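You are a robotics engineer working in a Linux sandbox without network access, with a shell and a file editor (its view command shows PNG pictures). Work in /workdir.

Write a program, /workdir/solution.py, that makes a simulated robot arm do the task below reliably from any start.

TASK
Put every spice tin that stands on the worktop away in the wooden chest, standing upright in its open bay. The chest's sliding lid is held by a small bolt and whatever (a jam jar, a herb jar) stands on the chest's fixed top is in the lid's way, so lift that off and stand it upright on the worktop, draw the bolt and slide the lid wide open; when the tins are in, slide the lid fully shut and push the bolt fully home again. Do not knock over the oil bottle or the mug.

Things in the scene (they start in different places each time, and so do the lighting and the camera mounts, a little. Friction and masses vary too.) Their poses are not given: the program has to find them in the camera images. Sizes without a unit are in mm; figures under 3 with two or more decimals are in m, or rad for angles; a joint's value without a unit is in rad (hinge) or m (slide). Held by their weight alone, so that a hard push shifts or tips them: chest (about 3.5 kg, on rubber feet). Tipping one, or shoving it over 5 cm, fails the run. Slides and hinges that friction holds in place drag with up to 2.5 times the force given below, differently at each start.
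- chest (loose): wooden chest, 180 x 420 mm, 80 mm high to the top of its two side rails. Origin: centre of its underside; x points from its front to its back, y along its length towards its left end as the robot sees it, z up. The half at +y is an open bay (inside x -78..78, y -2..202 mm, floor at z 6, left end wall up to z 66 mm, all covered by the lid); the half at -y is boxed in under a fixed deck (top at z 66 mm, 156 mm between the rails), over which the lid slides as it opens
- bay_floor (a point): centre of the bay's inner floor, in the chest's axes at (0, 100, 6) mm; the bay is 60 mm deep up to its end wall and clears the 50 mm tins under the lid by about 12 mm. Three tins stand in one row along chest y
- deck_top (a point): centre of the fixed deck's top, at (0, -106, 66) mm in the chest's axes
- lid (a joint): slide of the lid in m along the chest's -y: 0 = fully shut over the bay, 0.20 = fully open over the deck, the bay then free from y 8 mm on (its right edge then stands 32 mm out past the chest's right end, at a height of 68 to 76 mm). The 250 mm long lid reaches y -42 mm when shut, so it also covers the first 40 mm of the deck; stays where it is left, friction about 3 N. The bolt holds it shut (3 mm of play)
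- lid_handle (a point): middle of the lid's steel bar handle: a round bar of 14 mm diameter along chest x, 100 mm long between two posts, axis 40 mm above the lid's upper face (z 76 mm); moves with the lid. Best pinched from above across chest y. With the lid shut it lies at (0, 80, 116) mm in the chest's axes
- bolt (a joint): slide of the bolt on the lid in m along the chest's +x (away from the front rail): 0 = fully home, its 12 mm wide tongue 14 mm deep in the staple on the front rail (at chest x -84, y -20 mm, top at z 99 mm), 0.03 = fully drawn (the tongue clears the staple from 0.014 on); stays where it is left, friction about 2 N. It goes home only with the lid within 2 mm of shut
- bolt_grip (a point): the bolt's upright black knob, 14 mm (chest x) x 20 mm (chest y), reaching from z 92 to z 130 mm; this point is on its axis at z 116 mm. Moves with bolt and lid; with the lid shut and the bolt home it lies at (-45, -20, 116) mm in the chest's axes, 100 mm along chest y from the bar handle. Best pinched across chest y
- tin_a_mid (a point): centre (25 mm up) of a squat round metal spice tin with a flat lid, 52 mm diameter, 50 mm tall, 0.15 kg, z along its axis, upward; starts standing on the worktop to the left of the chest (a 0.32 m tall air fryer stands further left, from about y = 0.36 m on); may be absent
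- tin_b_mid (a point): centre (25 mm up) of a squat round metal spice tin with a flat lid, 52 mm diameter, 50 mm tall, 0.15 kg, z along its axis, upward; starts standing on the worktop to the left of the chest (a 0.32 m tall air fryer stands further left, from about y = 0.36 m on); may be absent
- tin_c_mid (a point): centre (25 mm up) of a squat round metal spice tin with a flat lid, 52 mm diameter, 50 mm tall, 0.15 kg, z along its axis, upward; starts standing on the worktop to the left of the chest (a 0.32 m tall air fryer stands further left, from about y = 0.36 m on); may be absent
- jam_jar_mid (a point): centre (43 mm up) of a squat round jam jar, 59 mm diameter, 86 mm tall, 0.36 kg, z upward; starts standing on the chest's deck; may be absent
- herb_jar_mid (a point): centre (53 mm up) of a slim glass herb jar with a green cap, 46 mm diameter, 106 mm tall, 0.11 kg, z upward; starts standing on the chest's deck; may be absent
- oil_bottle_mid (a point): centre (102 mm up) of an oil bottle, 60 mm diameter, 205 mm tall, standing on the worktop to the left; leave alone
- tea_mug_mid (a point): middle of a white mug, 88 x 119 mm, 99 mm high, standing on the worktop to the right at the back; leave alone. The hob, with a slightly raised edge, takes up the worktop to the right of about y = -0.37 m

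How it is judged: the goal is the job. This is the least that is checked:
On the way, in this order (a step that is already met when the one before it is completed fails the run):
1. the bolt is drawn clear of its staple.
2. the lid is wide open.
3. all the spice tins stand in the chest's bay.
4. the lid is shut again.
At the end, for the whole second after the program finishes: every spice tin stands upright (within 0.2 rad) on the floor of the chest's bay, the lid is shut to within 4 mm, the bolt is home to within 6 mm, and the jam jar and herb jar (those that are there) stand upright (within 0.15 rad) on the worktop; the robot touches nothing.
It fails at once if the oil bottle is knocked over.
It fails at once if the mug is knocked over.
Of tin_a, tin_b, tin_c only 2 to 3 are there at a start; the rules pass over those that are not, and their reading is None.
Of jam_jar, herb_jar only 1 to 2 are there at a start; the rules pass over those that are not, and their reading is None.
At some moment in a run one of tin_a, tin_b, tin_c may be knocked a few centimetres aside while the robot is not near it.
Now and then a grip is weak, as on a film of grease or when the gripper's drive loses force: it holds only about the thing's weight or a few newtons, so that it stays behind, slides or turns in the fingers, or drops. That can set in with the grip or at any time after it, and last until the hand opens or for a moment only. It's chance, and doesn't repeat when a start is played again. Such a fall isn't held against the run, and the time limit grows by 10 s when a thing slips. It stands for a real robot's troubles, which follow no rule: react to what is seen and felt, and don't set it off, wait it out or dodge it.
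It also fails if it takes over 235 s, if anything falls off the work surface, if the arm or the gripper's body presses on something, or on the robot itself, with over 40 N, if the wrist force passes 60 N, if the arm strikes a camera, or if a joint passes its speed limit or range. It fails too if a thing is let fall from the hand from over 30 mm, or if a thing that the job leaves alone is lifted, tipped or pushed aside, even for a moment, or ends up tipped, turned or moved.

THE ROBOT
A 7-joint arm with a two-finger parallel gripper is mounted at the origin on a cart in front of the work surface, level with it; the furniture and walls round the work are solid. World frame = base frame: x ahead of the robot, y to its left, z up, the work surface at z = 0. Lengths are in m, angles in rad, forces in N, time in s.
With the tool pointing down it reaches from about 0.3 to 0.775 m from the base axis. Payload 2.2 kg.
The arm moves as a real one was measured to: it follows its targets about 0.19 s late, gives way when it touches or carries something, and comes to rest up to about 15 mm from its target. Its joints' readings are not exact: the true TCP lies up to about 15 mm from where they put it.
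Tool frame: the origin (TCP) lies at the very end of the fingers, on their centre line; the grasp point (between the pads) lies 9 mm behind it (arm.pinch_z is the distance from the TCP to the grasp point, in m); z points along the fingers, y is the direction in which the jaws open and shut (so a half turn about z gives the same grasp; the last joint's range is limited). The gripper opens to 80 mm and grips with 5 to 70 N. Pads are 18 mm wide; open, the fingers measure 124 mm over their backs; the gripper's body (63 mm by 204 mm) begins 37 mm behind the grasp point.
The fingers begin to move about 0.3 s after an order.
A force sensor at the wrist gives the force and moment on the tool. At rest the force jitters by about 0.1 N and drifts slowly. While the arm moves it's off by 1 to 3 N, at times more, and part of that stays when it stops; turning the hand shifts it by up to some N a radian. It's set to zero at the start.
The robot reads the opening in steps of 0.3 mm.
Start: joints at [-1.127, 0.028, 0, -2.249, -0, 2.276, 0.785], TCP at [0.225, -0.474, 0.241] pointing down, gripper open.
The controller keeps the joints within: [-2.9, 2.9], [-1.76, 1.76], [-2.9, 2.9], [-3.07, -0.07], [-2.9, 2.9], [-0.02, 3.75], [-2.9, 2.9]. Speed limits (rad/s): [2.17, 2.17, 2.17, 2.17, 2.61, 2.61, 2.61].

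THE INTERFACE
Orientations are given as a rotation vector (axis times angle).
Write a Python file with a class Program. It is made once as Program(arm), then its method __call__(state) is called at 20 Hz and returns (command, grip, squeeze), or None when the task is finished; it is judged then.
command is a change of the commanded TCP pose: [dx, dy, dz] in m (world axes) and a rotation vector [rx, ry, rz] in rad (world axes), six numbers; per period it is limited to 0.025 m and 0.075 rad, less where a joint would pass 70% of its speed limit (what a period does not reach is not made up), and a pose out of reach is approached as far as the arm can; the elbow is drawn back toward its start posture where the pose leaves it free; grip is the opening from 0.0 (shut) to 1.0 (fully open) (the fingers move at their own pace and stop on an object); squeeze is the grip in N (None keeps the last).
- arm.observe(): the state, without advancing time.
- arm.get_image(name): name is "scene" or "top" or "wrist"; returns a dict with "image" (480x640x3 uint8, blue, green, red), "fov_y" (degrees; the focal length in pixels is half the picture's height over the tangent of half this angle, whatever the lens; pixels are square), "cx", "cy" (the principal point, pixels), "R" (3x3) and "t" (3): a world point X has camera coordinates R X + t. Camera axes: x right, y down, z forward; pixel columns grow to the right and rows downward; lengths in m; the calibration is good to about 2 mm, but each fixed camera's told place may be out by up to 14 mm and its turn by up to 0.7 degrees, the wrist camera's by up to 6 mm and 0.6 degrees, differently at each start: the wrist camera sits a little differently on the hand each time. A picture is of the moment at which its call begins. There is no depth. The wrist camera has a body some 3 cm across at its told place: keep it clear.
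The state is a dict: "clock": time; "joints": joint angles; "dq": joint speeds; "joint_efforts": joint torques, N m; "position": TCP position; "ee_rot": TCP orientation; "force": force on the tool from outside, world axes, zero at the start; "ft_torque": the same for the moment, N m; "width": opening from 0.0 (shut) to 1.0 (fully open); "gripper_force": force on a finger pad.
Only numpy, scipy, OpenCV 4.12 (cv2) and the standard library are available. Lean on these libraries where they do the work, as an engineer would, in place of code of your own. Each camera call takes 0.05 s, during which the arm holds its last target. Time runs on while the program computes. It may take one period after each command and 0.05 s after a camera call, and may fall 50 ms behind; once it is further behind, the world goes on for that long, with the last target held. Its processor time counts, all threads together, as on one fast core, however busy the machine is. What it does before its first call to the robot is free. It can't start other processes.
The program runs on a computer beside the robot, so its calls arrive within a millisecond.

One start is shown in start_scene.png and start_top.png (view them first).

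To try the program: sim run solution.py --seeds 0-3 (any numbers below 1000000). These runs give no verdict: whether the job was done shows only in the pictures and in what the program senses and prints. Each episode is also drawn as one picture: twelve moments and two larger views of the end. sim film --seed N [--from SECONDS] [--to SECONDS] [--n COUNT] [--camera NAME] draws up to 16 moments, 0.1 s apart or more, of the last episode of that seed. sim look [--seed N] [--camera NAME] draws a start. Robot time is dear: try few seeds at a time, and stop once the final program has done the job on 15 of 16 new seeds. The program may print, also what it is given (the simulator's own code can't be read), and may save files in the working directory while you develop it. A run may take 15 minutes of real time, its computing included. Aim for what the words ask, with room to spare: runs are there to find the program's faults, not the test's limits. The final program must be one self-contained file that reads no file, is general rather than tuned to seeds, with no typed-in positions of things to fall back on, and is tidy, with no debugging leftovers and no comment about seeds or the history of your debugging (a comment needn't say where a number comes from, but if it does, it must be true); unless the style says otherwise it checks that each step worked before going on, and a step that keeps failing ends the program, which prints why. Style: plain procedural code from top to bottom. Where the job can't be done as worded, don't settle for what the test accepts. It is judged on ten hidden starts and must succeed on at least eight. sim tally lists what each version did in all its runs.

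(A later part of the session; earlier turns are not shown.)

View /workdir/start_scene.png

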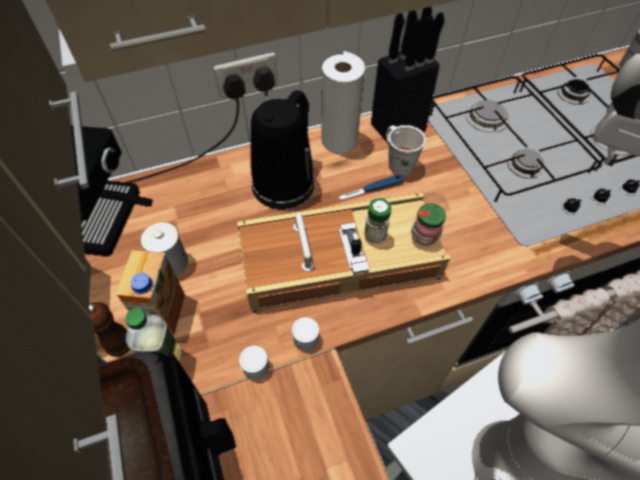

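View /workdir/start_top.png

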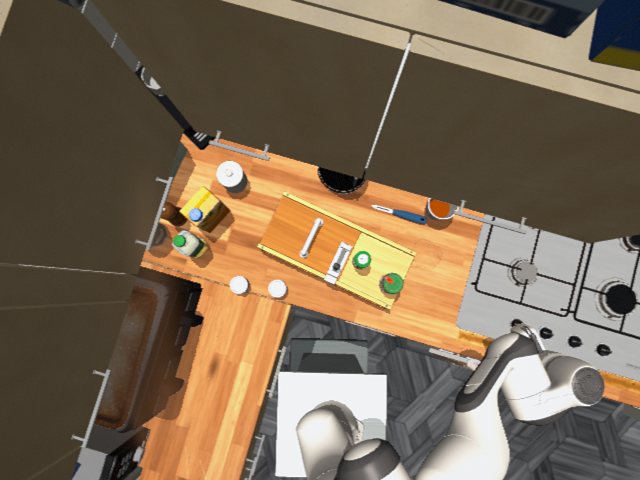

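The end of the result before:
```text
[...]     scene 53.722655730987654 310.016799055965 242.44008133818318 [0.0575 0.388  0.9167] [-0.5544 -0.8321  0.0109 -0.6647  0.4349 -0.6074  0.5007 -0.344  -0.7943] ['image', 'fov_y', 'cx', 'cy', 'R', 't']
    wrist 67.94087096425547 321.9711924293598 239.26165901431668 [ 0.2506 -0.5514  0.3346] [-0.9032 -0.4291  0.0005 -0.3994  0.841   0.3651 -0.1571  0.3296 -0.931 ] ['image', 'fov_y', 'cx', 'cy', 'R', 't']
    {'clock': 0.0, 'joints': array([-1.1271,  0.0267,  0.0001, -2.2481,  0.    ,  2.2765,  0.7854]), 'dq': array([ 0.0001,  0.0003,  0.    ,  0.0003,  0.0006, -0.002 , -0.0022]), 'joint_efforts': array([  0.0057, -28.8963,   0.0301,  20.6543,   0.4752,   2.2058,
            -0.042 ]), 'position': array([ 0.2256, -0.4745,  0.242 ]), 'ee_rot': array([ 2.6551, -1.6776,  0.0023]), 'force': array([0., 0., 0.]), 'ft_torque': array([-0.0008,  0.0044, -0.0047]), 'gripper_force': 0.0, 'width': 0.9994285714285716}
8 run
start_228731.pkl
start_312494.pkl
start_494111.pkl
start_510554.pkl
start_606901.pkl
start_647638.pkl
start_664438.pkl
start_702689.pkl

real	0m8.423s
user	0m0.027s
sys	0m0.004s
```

```bash
cd /workdir; i=1; for k in 664438 702689 494111 647638 606901 228731 312494 510554; do mv data/start_$k.pkl data/s$i.pkl; i=$((i+1)); done
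cat > util.py <<'E'
import pickle,numpy as np,cv2
def K(c):
    f=240/np.tan(np.radians(c['fov_y'])/2); return np.array([[f,0,c['cx']],[0,f,c['cy']],[0,0,1]])
def ortho(c,z,x0=0.0,x1=0.9,y0=-0.6,y1=0.7,res=0.001,grid=True):
    R=np.array(c['R']);t=np.array(c['t'])
    H=K(c)@np.c_[-R[:,1]*res,-R[:,0]*res,R@[x1,y1,z]+t]
    im=cv2.warpPerspective(c['image'],H,(int((y1-y0)/res),int((x1-x0)/res)),flags=cv2.WARP_INVERSE_MAP|cv2.INTER_CUBIC)
    if grid:
        for x in np.arange(np.ceil(x0*10)/10,x1,.1):
            v=int(round((x1-x)/res));cv2.line(im,(0,v),(5000,v),(255,255,0),1);cv2.putText(im,'%.1f'%x,(0,v),0,.5,(255,255,255))
        for y in np.arange(np.ceil(y0*10)/10,y1,.1):
            u=int(round((y1-y)/res));cv2.line(im,(u,0),(u,5000),(255,255,0),1);cv2.putText(im,'%.1f'%y,(u,12),0,.5,(255,255,255))
    return im
E
python3 -c "
from util import *
d=pickle.load(open('data/s5.pkl','rb'))
cv2.imwrite('a.png',np.vstack([ortho(d['top'],0),ortho(d['scene'],0,x0=.1,x1=1.0)]))
from scipy.spatial.transform import Rotation as Ro
s=d['state'];R=Ro.from_rotvec(s['ee_rot']).as_matrix();c=d['wrist'];print(R);print(R.T@(-c['R'].T@c['t']-s['position']),c['R']@R)
"
```

View /workdir/a.png

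```text
[[ 4.29397217e-01 -9.03115444e-01  7.24610961e-04]
 [-9.03114177e-01 -4.29397829e-01 -1.51272546e-03]
 [ 1.67731210e-03 -4.84632632e-06 -9.99998593e-01]]
[ 0.08031077  0.01044873 -0.09246246] [[-2.80506788e-04  9.99999836e-01 -4.99963223e-04]
 [-9.30356850e-01 -4.44285531e-04 -3.66655063e-01]
 [-3.66655225e-01  3.62294975e-04  9.30356821e-01]]
```

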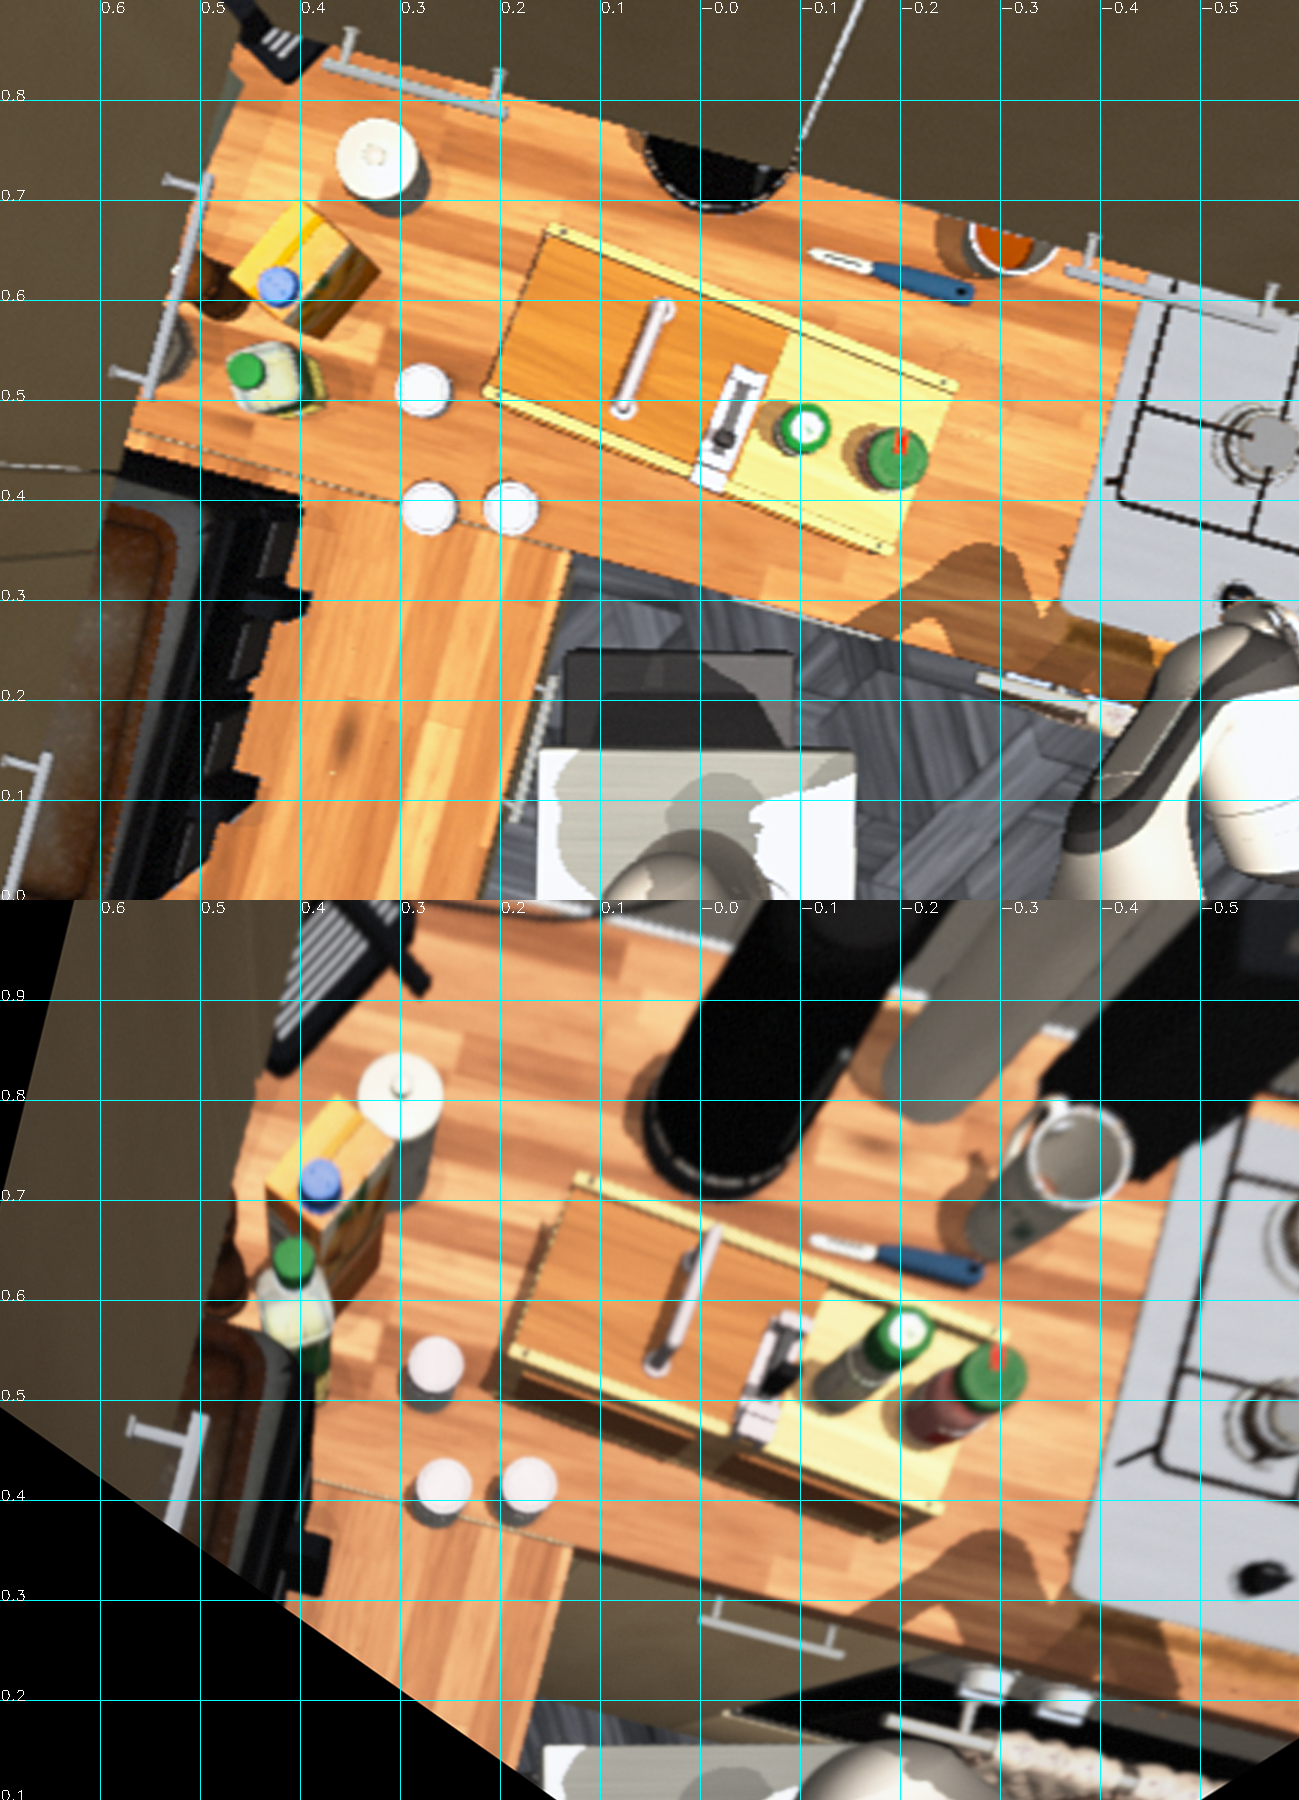

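```bash
cd /workdir; python3 -c "
from util import *
rows=[]
for i in (1,2,4,5,8):
    d=pickle.load(open(f'data/s{i}.pkl','rb'))
    o=ortho(d['top'],.08,.2,.75,-.45,.5,.0015,False)
    h=cv2.cvtColor(o,cv2.COLOR_BGR2HSV)
    rows.append(np.hstack([o,cv2.applyColorMap(np.clip(h[...,0].astype(int)*6,0,255).astype('u1'),cv2.COLORMAP_JET),cv2.applyColorMap(h[...,1],cv2.COLORMAP_JET)]))
cv2.imwrite('a.png',np.vstack(rows))
def tri(d,a,b):
    P=[K(d[n])@np.c_[d[n]['R'],d[n]['t']] for n in('top','scene')]
    X=cv2.triangulatePoints(P[0],P[1],np.array(a,float),np.array(b,float));return (X[:3]/X[3]).ravel().round(3)
d=pickle.load(open('data/s1.pkl','rb'))
print(tri(d,(197,145),(128,53)),tri(d,(258,160),(220,37)),tri(d,(170,246),(149,321)))
"
```

View /workdir/a.png

```text
[0.67  0.27  0.546] [0.639 0.155 0.542] [0.5   0.412 0.23 ]
```

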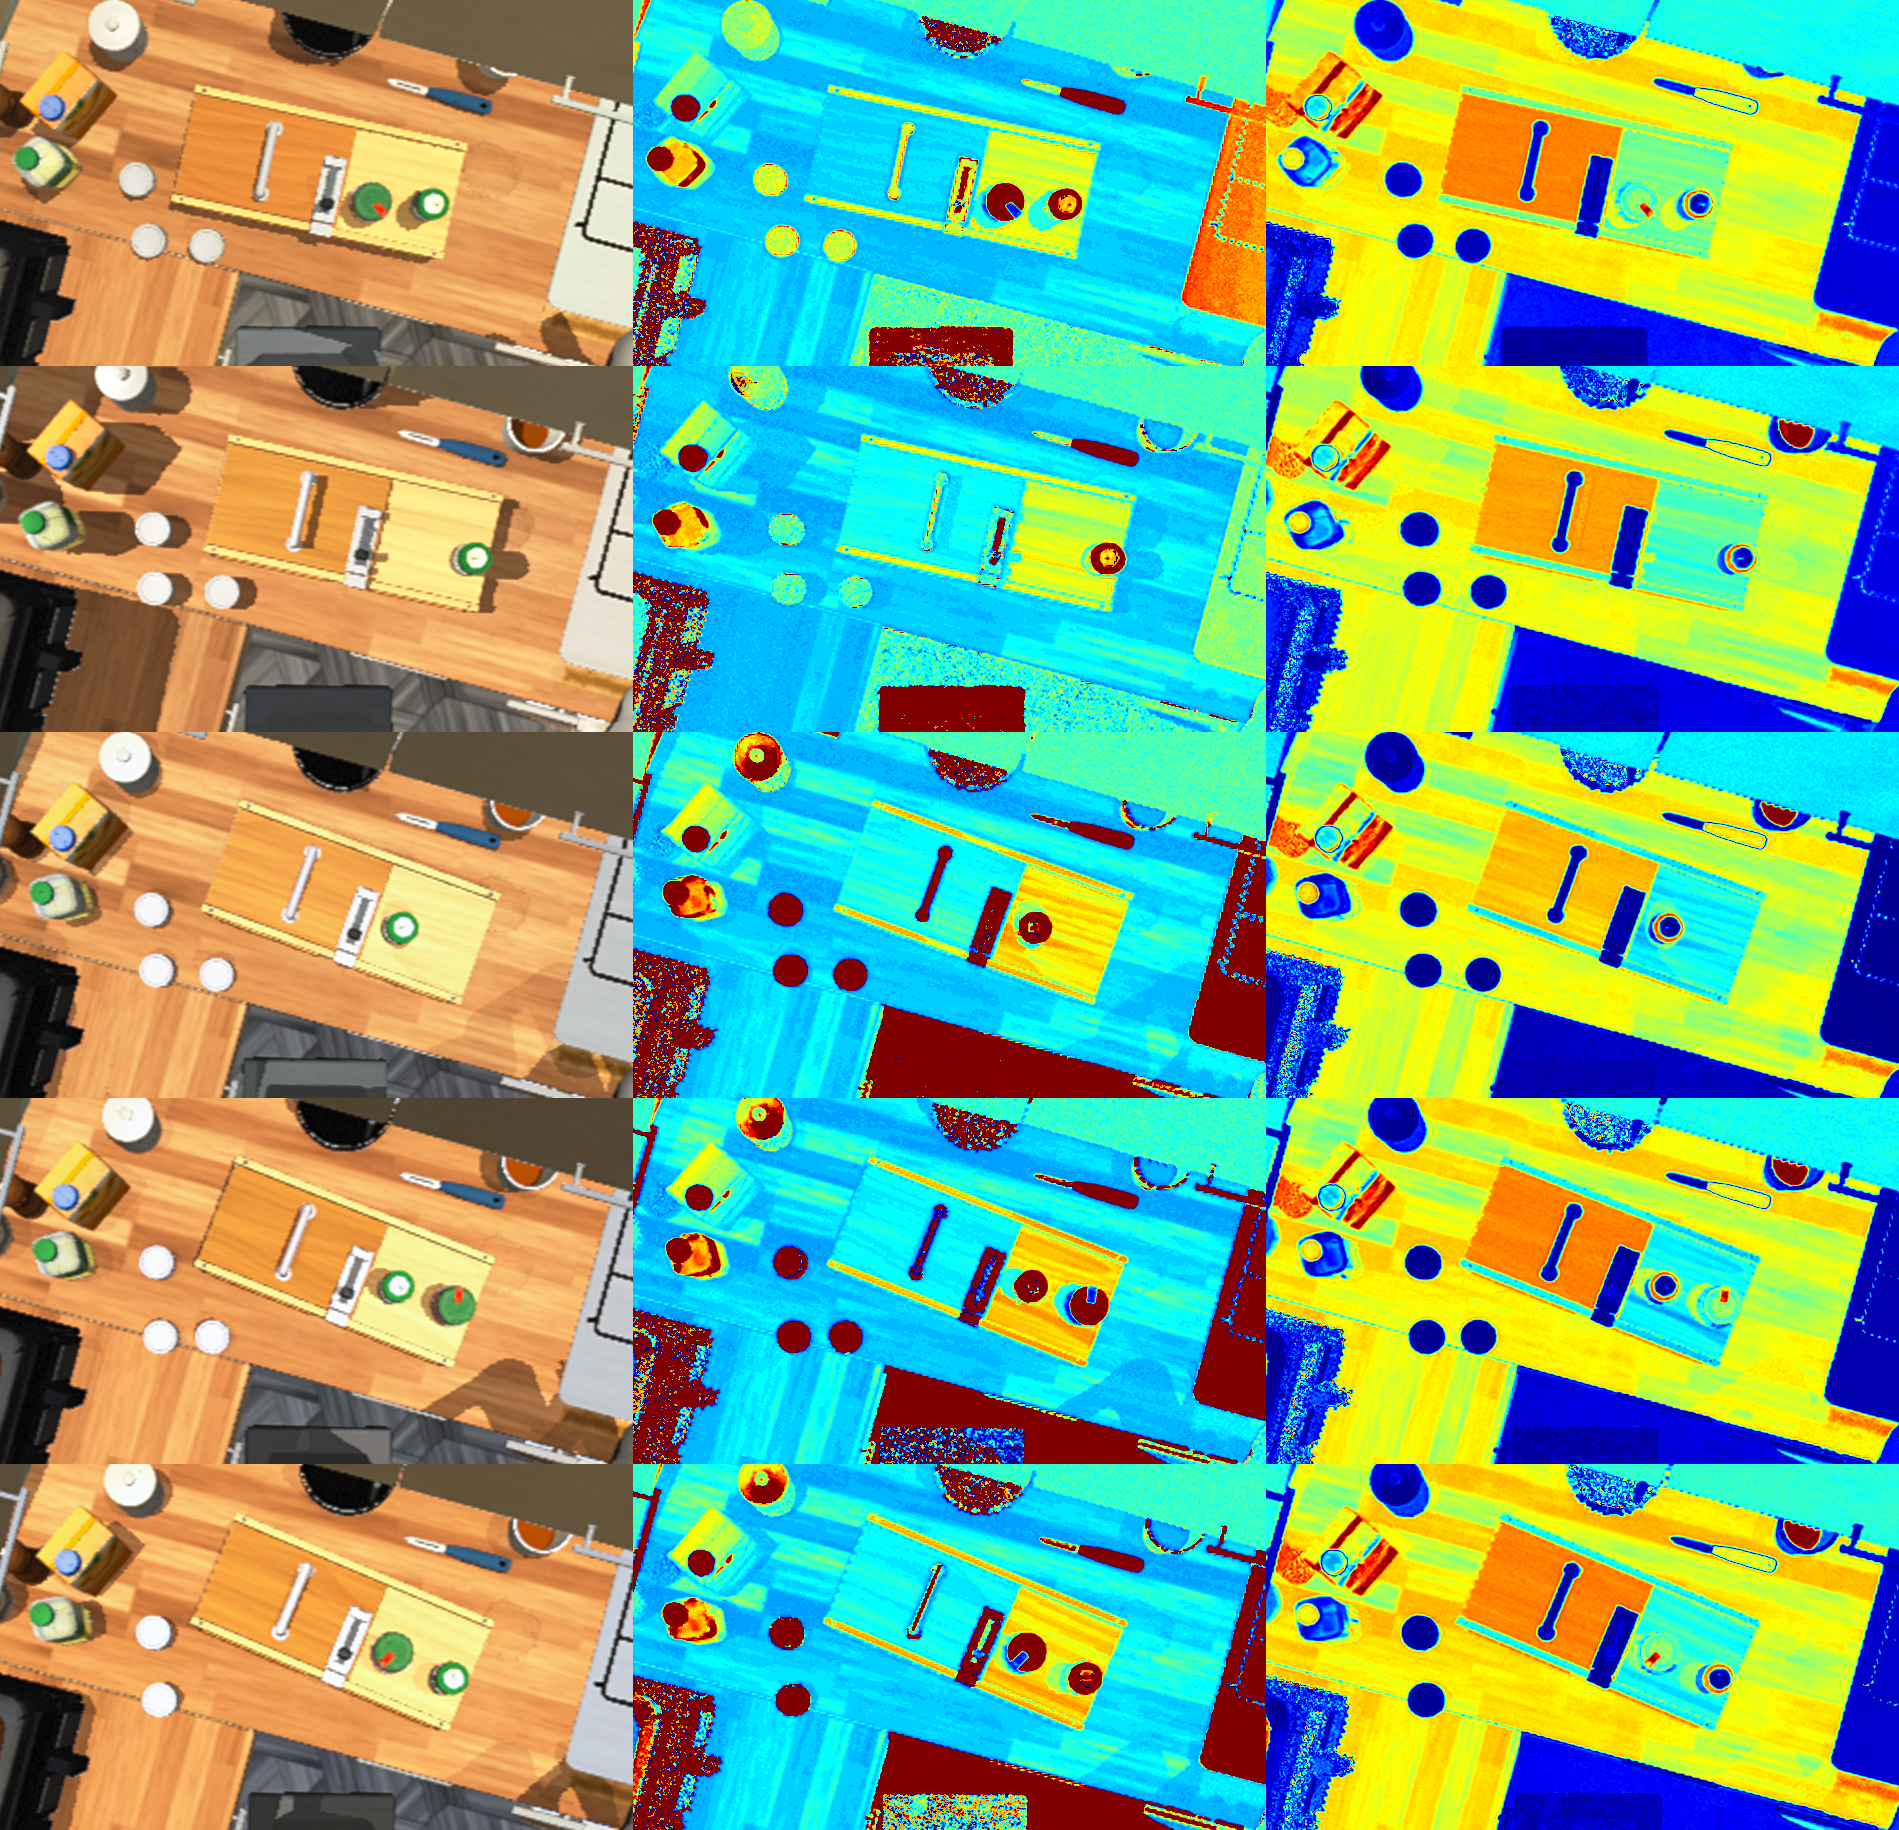

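```bash
cd /workdir; cat > explore.py <<'E'
import pickle,numpy as np,cv2
from scipy.spatial.transform import Rotation as Ro
def K(c):
    f=240/np.tan(np.radians(c['fov_y'])/2); return np.array([[f,0,c['cx']],[0,f,c['cy']],[0,0,1]])
def plan(c,img,z,org,yaw,n,res):
    Rz=Ro.from_euler('z',yaw).as_matrix();R=c['R']
    o=np.r_[org,z]-Rz@[n[0]/2*res,n[1]/2*res,0]
    H=K(c)@np.c_[R@Rz[:,0]*res,R@Rz[:,1]*res,R@o+c['t']]
    return cv2.warpPerspective(img,H,n,flags=cv2.WARP_INVERSE_MAP|cv2.INTER_LINEAR),o,Rz
def chest(c):
    s=cv2.cvtColor(c['image'],cv2.COLOR_BGR2HSV)[...,1]
    res=.004;T=np.full((112,52),155,'u1')
    def box(x0,x1,y0,y1,v):T[round(56+y0/4):round(56+y1/4),round(26+x0/4):round(26+x1/4)]=v
    box(-90,90,-210,210,105);box(-78,78,-42,208,190);box(-58,58,72,88,20);box(-90,35,-36,-4,20)
    best=(0,)
    for yaw in np.arange(-.8,.4,.025):
        p,o,Rz=plan(c,s,.08,(.5,0),yaw,(130,200),res)
        _,m,_,l=cv2.minMaxLoc(cv2.matchTemplate(p,T,cv2.TM_CCOEFF_NORMED))
        if m>best[0]:best=(m,o+Rz@[(l[0]+25.5)*res,(l[1]+55.5)*res,-.08],yaw)
    return best
def down(y):return Ro.from_euler('z',y)*Ro.from_euler('x',np.pi)
class Program:
    def __init__(s,arm): s.arm=arm;s.g=s.run();s.log=[];s.pics=[];s.grip=1.
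    def __call__(s,st):
        s.st=st
        r=next(s.g,None)
        s.log.append((st,s.p.copy(),s.R.as_rotvec(),s.grip))
        if r is None:pickle.dump((s.log,s.pics,s.c),open('data/ex_%d.pkl'%int(s.c[1][0]*1e4),'wb'))
        return r
    def to(s,p,R):
        d=np.r_[p-s.p,(R*s.R.inv()).as_rotvec()];s.p=p;s.R=R
        yield d,s.grip,30
    def move(s,p,yaw,v=.2):
        p0=s.p;y0=s.yaw;n=int(20*max(.6,np.linalg.norm(p-p0)/v,abs(yaw-y0)/.8))
        for i in range(n):
            a=.5-.5*np.cos(np.pi*(i+1)/n);yield from s.to(p0+a*(p-p0),down(y0+a*(yaw-y0)))
        s.yaw=yaw
    def wait(s,n):
        for i in range(n):yield from s.to(s.p,s.R)
    def snap(s):s.pics.append(dict(state=s.st,**{n:s.arm.get_image(n) for n in('wrist','top','scene')}))
    def run(s):
        s.p=s.st['position'].copy();s.R=Ro.from_rotvec(s.st['ee_rot']);s.yaw=-1.127
        s.c=m,o,cy=chest(s.arm.get_image('top'));print(s.c,s.arm.pinch_z);Rz=Ro.from_euler('z',cy)
        s.snap()
        for p,y in[((-.02,-.17,.24),-1.57),((-.02,-.08,.22),-1.57),((-.03,-.02,.24),0),((0,.08,.17),0),((0,.1,.19),-1.35),((-.16,.19,.16),-.8)]:
            yield from s.move(o+Rz.apply(p),cy+y);yield from s.wait(24);s.snap()
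            print((s.st['position']-s.p).round(4),(Ro.from_rotvec(s.st['ee_rot'])*s.R.inv()).as_rotvec().round(4),s.st['joints'].round(2),s.st['force'].round(1))
        for d in [(.02,0,0),(-.02,0,0),(0,.02,0),(0,-.02,0),(0,0,-.02),(0,0,.02)]:
            for i in range(20):yield from s.to(s.p+np.array(d)/20,s.R)
            yield from s.wait(8)
        for g in(.5,0):
            s.grip=g;yield from s.wait(24);s.snap()
E
sim run explore.py --seeds 1-2; ls data
```

```text
seed 1: ran (28.35 s)
  peaks (forces smoothed over 0.04 s; joint_speed as a share of its limit): {'wrist_N': 1.74, 'joint_speed': 0.49}
  printed:
    (0.8550136685371399, array([ 4.90368797e-01,  2.06697830e-02, -1.38777878e-17]), np.float64(-0.22499999999999953)) 0.0088
    [-0.0049  0.0017  0.001 ] [0.0149 0.0085 0.0086] [-0.58 -0.18  0.26 -2.49  0.08  2.29  2.2 ] [-0.7 -0.3  0.1]
    [-0.0011  0.0003  0.0026] [0.0169 0.0129 0.0074] [-0.33 -0.13  0.21 -2.49  0.06  2.34  2.41] [-0.4 -0.2  0.1]
    [ 0.004   0.0012 -0.0061] [ 0.0089 -0.0097 -0.0147] [-0.04 -0.15  0.05 -2.48  0.02  2.34  1.03] [0.4 0.9 0.1]
    [-0.0025 -0.0011 -0.0009] [0.0085 0.0124 0.0052] [ 0.1   0.13  0.09 -2.33 -0.    2.45  1.19] [ 0.5  0.8 -0.1]
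    [ 0.0035 -0.0016 -0.0065] [ 0.001  -0.012   0.0157] [ 0.23  0.13 -0.01 -2.29 -0.    2.43  2.57] [-0.3  0.   0.2]
    [ 0.0038  0.0002 -0.0032] [-0.0124  0.0186 -0.0112] [ 0.46  0.    0.11 -2.54 -0.    2.52  2.39] [ 0.2  0.  -0.1]
seed 2: ran (28.2 s)
  peaks (forces smoothed over 0.04 s; joint_speed as a share of its limit): {'wrist_N': 1.78, 'joint_speed': 0.49}
  printed:
    (0.8587865233421326, array([ 5.11745529e-01, -2.93605613e-02, -1.38777878e-17]), np.float64(-0.22499999999999953)) 0.0088
    [-0.0057  0.001   0.0008] [0.005  0.0104 0.0134] [-0.63 -0.07  0.23 -2.37  0.02  2.28  2.15] [-0.1 -0.3  0. ]
    [-0.0009 -0.0003  0.0026] [0.011  0.0136 0.0078] [-0.4  -0.05  0.18 -2.39  0.02  2.33  2.34] [ 0.1 -0.2  0.1]
    [ 0.0075  0.0008 -0.0046] [ 0.009  -0.0115 -0.0147] [-0.16 -0.07  0.07 -2.39  0.02  2.33  0.92] [-0.   0.1 -0.1]
    [-0.0028 -0.0008 -0.0006] [0.0084 0.011  0.0049] [-0.    0.17  0.09 -2.28 -0.01  2.43  1.1 ] [-0.2  0.2 -0.1]
    [ 0.0034 -0.0026 -0.0064] [-0.0076 -0.0131  0.019 ] [ 0.14  0.16 -0.02 -2.25 -0.01  2.42  2.47] [-0.  -0.5  0.3]
    [ 0.004  -0.0008 -0.0031] [-0.0157  0.0173 -0.0078] [ 0.34 -0.01  0.1  -2.56 -0.01  2.52  2.27] [ 0.   0.3 -0.1]
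seed 1 drawn, picture: /workdir/pics/film_10_1.png
seed 2 drawn, picture: /workdir/pics/film_10_2.png
2 run
ex_4903.pkl
ex_5117.pkl
s1.pkl
s2.pkl
s3.pkl
s4.pkl
s5.pkl
s6.pkl
s7.pkl
s8.pkl
```

```bash
cd /workdir; python3 -c "import matplotlib; print(matplotlib.__version__)"; python3 -c "
from util import *
np.set_printoptions(precision=1,suppress=True,linewidth=200)
for k,f in (('a','ex_4903'),('b','ex_5117')):
    log,pics,c=pickle.load(open(f'data/{f}.pkl','rb'))
    ims=[p['wrist']['image'] for p in pics]
    cv2.imwrite(k+'.png',np.vstack([np.hstack(ims[i*3:i*3+3]) for i in range(3)]))
p0=log[-220][1]
for st,p,r,g in log[-220::3]: print('%.2f'%st['clock'],(p-p0)*1e3,(st['position']-p0)*1e3,st['force'],g,round(st['width']*80,1),round(st['gripper_force'],1))
"
```

View /workdir/a.png

View /workdir/b.png

```text
15.50 [0. 0. 0.] [ 4.  -0.8 -3.1] [-0.1  0.3  0.1] 1.0 80.0 0.0
15.65 [1. 0. 0.] [ 4.  -0.8 -3.1] [ 0.   0.3 -0.1] 1.0 80.0 0.0
15.95 [4. 0. 0.] [ 4.1 -0.8 -3.1] [-0.   0.1  0.1] 1.0 80.0 0.0
16.10 [7. 0. 0.] [ 4.6 -1.4 -3. ] [-0.2  0.3  0.2] 1.0 80.0 0.0
16.25 [10.  0.  0.] [ 5.5 -2.5 -2.9] [ 0.1 -0.  -0. ] 1.0 80.0 0.0
16.40 [13.  0.  0.] [ 6.8 -3.4 -2.3] [ 0.3 -0.1 -0.3] 1.0 80.0 0.0
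16.55 [16.  0.  0.] [ 9.  -3.7 -0.9] [ 0.3 -0.3  0. ] 1.0 80.0 0.0
16.70 [19.  0.  0.] [11.5 -3.9  0.7] [-0.1  0.   0.2] 1.0 80.0 0.0
16.85 [20.  0.  0.] [14.1 -4.   1.7] [ 0.  -0.4  0.1] 1.0 80.0 0.0
17.00 [20.  0.  0.] [16.5 -3.9  1.6] [ 0.2 -0.5 -0.2] 1.0 80.0 0.0
17.15 [20.  0.  0.] [17.2 -3.8  1.1] [-0.1  0.1 -0.2] 1.0 80.0 0.0
17.30 [17.  0.  0.] [17.2 -3.6  0.9] [-0.2 -0.1 -0.1] 1.0 80.0 0.0
17.45 [14.  0.  0.] [17.  -3.2  0.8] [ 0.  -0.1 -0.4] 1.0 80.0 0.0
17.60 [11.  0.  0.] [16.5 -2.2  0.9] [ 0.3 -0.3  0.1] 1.0 80.0 0.0
17.75 [8. 0. 0.] [15.7 -1.2  0.5] [-0.1 -0.1 -0.4] 1.0 80.0 0.0
17.90 [5. 0. 0.] [13.7 -0.9 -0.7] [-0.2 -0.1  0. ] 1.0 80.0 0.0
18.05 [2. 0. 0.] [11.3 -0.8 -2.3] [ 0.3 -0.2  0.3] 1.0 80.0 0.0
18.20 [0. 0. 0.] [ 8.9 -0.7 -3.8] [ 0.2 -0.1  0.3] 1.0 80.0 0.0
18.35 [0. 0. 0.] [ 6.4 -0.8 -4.3] [ 0.3 -0.1  0.1] 1.0 80.0 0.0
18.50 [0. 0. 0.] [ 5.3 -0.9 -4. ] [-0.1  0.5 -0. ] 1.0 80.0 0.0
18.65 [0. 2. 0.] [ 5.1 -1.1 -3.6] [0.1 0.2 0.1] 1.0 80.0 0.0
18.80 [0. 5. 0.] [ 4.9 -0.7 -3.5] [0.3 0.  0.2] 1.0 80.0 0.0
18.95 [0. 8. 0.] [ 4.1  1.  -3.5] [ 0.2  0.4 -0.1] 1.0 80.0 0.0
19.10 [ 0. 11.  0.] [ 3.   3.3 -3.5] [-0.1 -0.1 -0.1] 1.0 80.0 0.0
19.25 [ 0. 14.  0.] [ 1.9  5.6 -3.5] [-0.  -0.1  0.1] 1.0 80.0 0.0
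19.40 [ 0. 17.  0.] [ 0.9  7.9 -3.5] [ 0.2 -0.1 -0. ] 1.0 80.0 0.0
19.55 [ 0. 20.  0.] [ 0.  10.3 -3.3] [ 0.  -0.1 -0.2] 1.0 80.0 0.0
19.70 [ 0. 20.  0.] [-0.3 12.9 -2.6] [-0.1 -0.2 -0.1] 1.0 80.0 0.0
19.85 [ 0. 20.  0.] [-0.5 14.7 -2.1] [-0.  -0.3 -0.1] 1.0 80.0 0.0
20.00 [ 0. 19.  0.] [-0.6 15.1 -2.1] [ 0.2 -0.  -0.2] 1.0 80.0 0.0
20.15 [ 0. 16.  0.] [-0.5 15.  -2.1] [ 0.2  0.  -0.4] 1.0 80.0 0.0
20.30 [ 0. 13.  0.] [ 0.1 13.7 -2.1] [-0.1 -0.1 -0.1] 1.0 80.0 0.0
20.45 [ 0. 10.  0.] [ 1.2 11.7 -2.1] [-0.  -0.1  0. ] 1.0 80.0 0.0
20.60 [0. 7. 0.] [ 2.2  9.7 -2.1] [ 0.1  0.1 -0.1] 1.0 80.0 0.0
20.75 [0. 4. 0.] [ 3.1  7.8 -2.1] [-0.   0.2 -0.1] 1.0 80.0 0.0
20.90 [0. 1. 0.] [ 3.8  5.8 -2.2] [-0.2 -0.4  0.2] 1.0 80.0 0.0
21.05 [0. 0. 0.] [ 4.   3.4 -2.9] [0.  0.5 0.2] 1.0 80.0 0.0
21.20 [0. 0. 0.] [ 4.1  1.4 -3.5] [-0.3 -0.1 -0.1] 1.0 80.0 0.0
21.35 [0. 0. 0.] [ 4.1  1.  -3.6] [-0.1  0.2  0. ] 1.0 80.0 0.0
21.50 [ 0.  0. -3.] [ 4.1  1.  -3.6] [0.1 0.2 0.1] 1.0 80.0 0.0
21.65 [ 0.  0. -6.] [ 3.6  0.8 -4.1] [-0.2 -0.1  0.2] 1.0 80.0 0.0
21.80 [ 0.  0. -9.] [ 2.8  0.4 -5.2] [ 0.  -0.2 -0. ] 1.0 80.0 0.0
21.95 [  0.   0. -12.] [ 1.8 -0.  -6.6] [ 0.3 -0.3 -0. ] 1.0 80.0 0.0
22.10 [  0.   0. -15.] [ 1.  -0.4 -8. ] [ 0.2 -0.3  0.2] 1.0 80.0 0.0
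22.25 [  0.   0. -18.] [  0.5  -0.6 -10.2] [ 0.  -0.3  0.2] 1.0 80.0 0.0
22.40 [  0.   0. -20.] [  0.4  -0.7 -13.2] [ 0.1 -0.4  0.3] 1.0 80.0 0.0
22.55 [  0.   0. -20.] [  0.4  -0.7 -16.2] [ 0.1 -0.4 -0.3] 1.0 80.0 0.0
22.70 [  0.   0. -20.] [  0.3  -0.8 -17.8] [ 0.  -0.3  0.1] 1.0 80.0 0.0
22.85 [  0.   0. -18.] [  0.3  -0.9 -18. ] [ 0.  -0.4  0.1] 1.0 80.0 0.0
23.00 [  0.   0. -15.] [  0.3  -0.9 -18. ] [-0.1 -0.3  0.3] 1.0 80.0 0.0
23.15 [  0.   0. -12.] [  0.3  -0.9 -18. ] [-0.1 -0.4  0.2] 1.0 80.0 0.0
23.30 [ 0.  0. -9.] [  0.4  -0.9 -17.9] [ 0.  -0.2  0.1] 1.0 80.0 0.0
23.45 [ 0.  0. -6.] [  1.   -0.6 -16.4] [-0.1 -0.3  0.2] 1.0 80.0 0.0
23.60 [ 0.  0. -3.] [  2.   -0.2 -13.8] [-0.1 -0.2  0.3] 1.0 80.0 0.0
23.75 [0. 0. 0.] [  3.1   0.3 -10.8] [ 0.3 -0.   0.4] 1.0 80.0 0.0
23.90 [0. 0. 0.] [ 4.1  0.8 -8. ] [-0.2 -0.1  0.5] 1.0 80.0 0.0
24.05 [0. 0. 0.] [ 4.5  1.  -6.2] [ 0.1 -0.1  0.2] 1.0 80.0 0.0
24.20 [0. 0. 0.] [ 4.6  1.  -5.8] [ 0.  -0.1  0.3] 0.5 80.0 0.0
24.35 [0. 0. 0.] [ 4.6  1.  -5.8] [ 0.  -0.2  0.4] 0.5 80.0 0.0
24.50 [0. 0. 0.] [ 4.6  1.  -5.8] [ 0.1 -0.1  0.2] 0.5 80.0 0.0
24.65 [0. 0. 0.] [ 4.6  0.9 -5.8] [ 0.1 -0.1  0.2] 0.5 69.1 0.0
24.80 [0. 0. 0.] [ 4.6  0.9 -5.8] [0.2 0.1 0.2] 0.5 54.6 0.0
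24.95 [0. 0. 0.] [ 4.6  0.9 -5.8] [0.3 0.1 0.4] 0.5 41.5 0.0
25.10 [0. 0. 0.] [ 4.7  0.9 -5.8] [0.4 0.1 0.3] 0.5 40.0 0.0
25.25 [0. 0. 0.] [ 4.7  0.9 -5.8] [ 0.  -0.1  0.1] 0.5 40.0 0.0
25.40 [0. 0. 0.] [ 4.7  0.9 -5.8] [0.2 0.1 0.3] 0 40.0 0.0
25.70 [0. 0. 0.] [ 4.7  0.9 -5.8] [-0.1  0.1  0.2] 0 40.0 0.0
25.85 [0. 0. 0.] [ 4.7  0.9 -5.8] [0.1 0.  0.3] 0 40.0 0.0
26.00 [0. 0. 0.] [ 4.7  0.9 -5.8] [ 0.2 -0.   0.1] 0 29.2 0.0
26.15 [0. 0. 0.] [ 4.7  0.8 -5.8] [0.2 0.  0.1] 0 14.6 0.0
26.30 [0. 0. 0.] [ 4.7  0.8 -5.8] [ 0.2 -0.1  0.3] 0 1.5 0.0
26.45 [0. 0. 0.] [ 4.7  0.8 -5.8] [ 0.1 -0.3  0.2] 0 0.5 0.0
26.60 [0. 0. 0.] [ 4.7  0.8 -5.8] [ 0.2 -0.1  0.1] 0 0.5 0.0
26.75 [0. 0. 0.] [ 4.7  0.8 -5.8] [ 0.2 -0.2  0.3] 0 0.5 0.0
Traceback (most recent call last):
  File "<string>", line 1, in <module>
    import matplotlib; print(matplotlib.__version__)
    ^^^^^^^^^^^^^^^^^
ModuleNotFoundError: No module named 'matplotlib'
```

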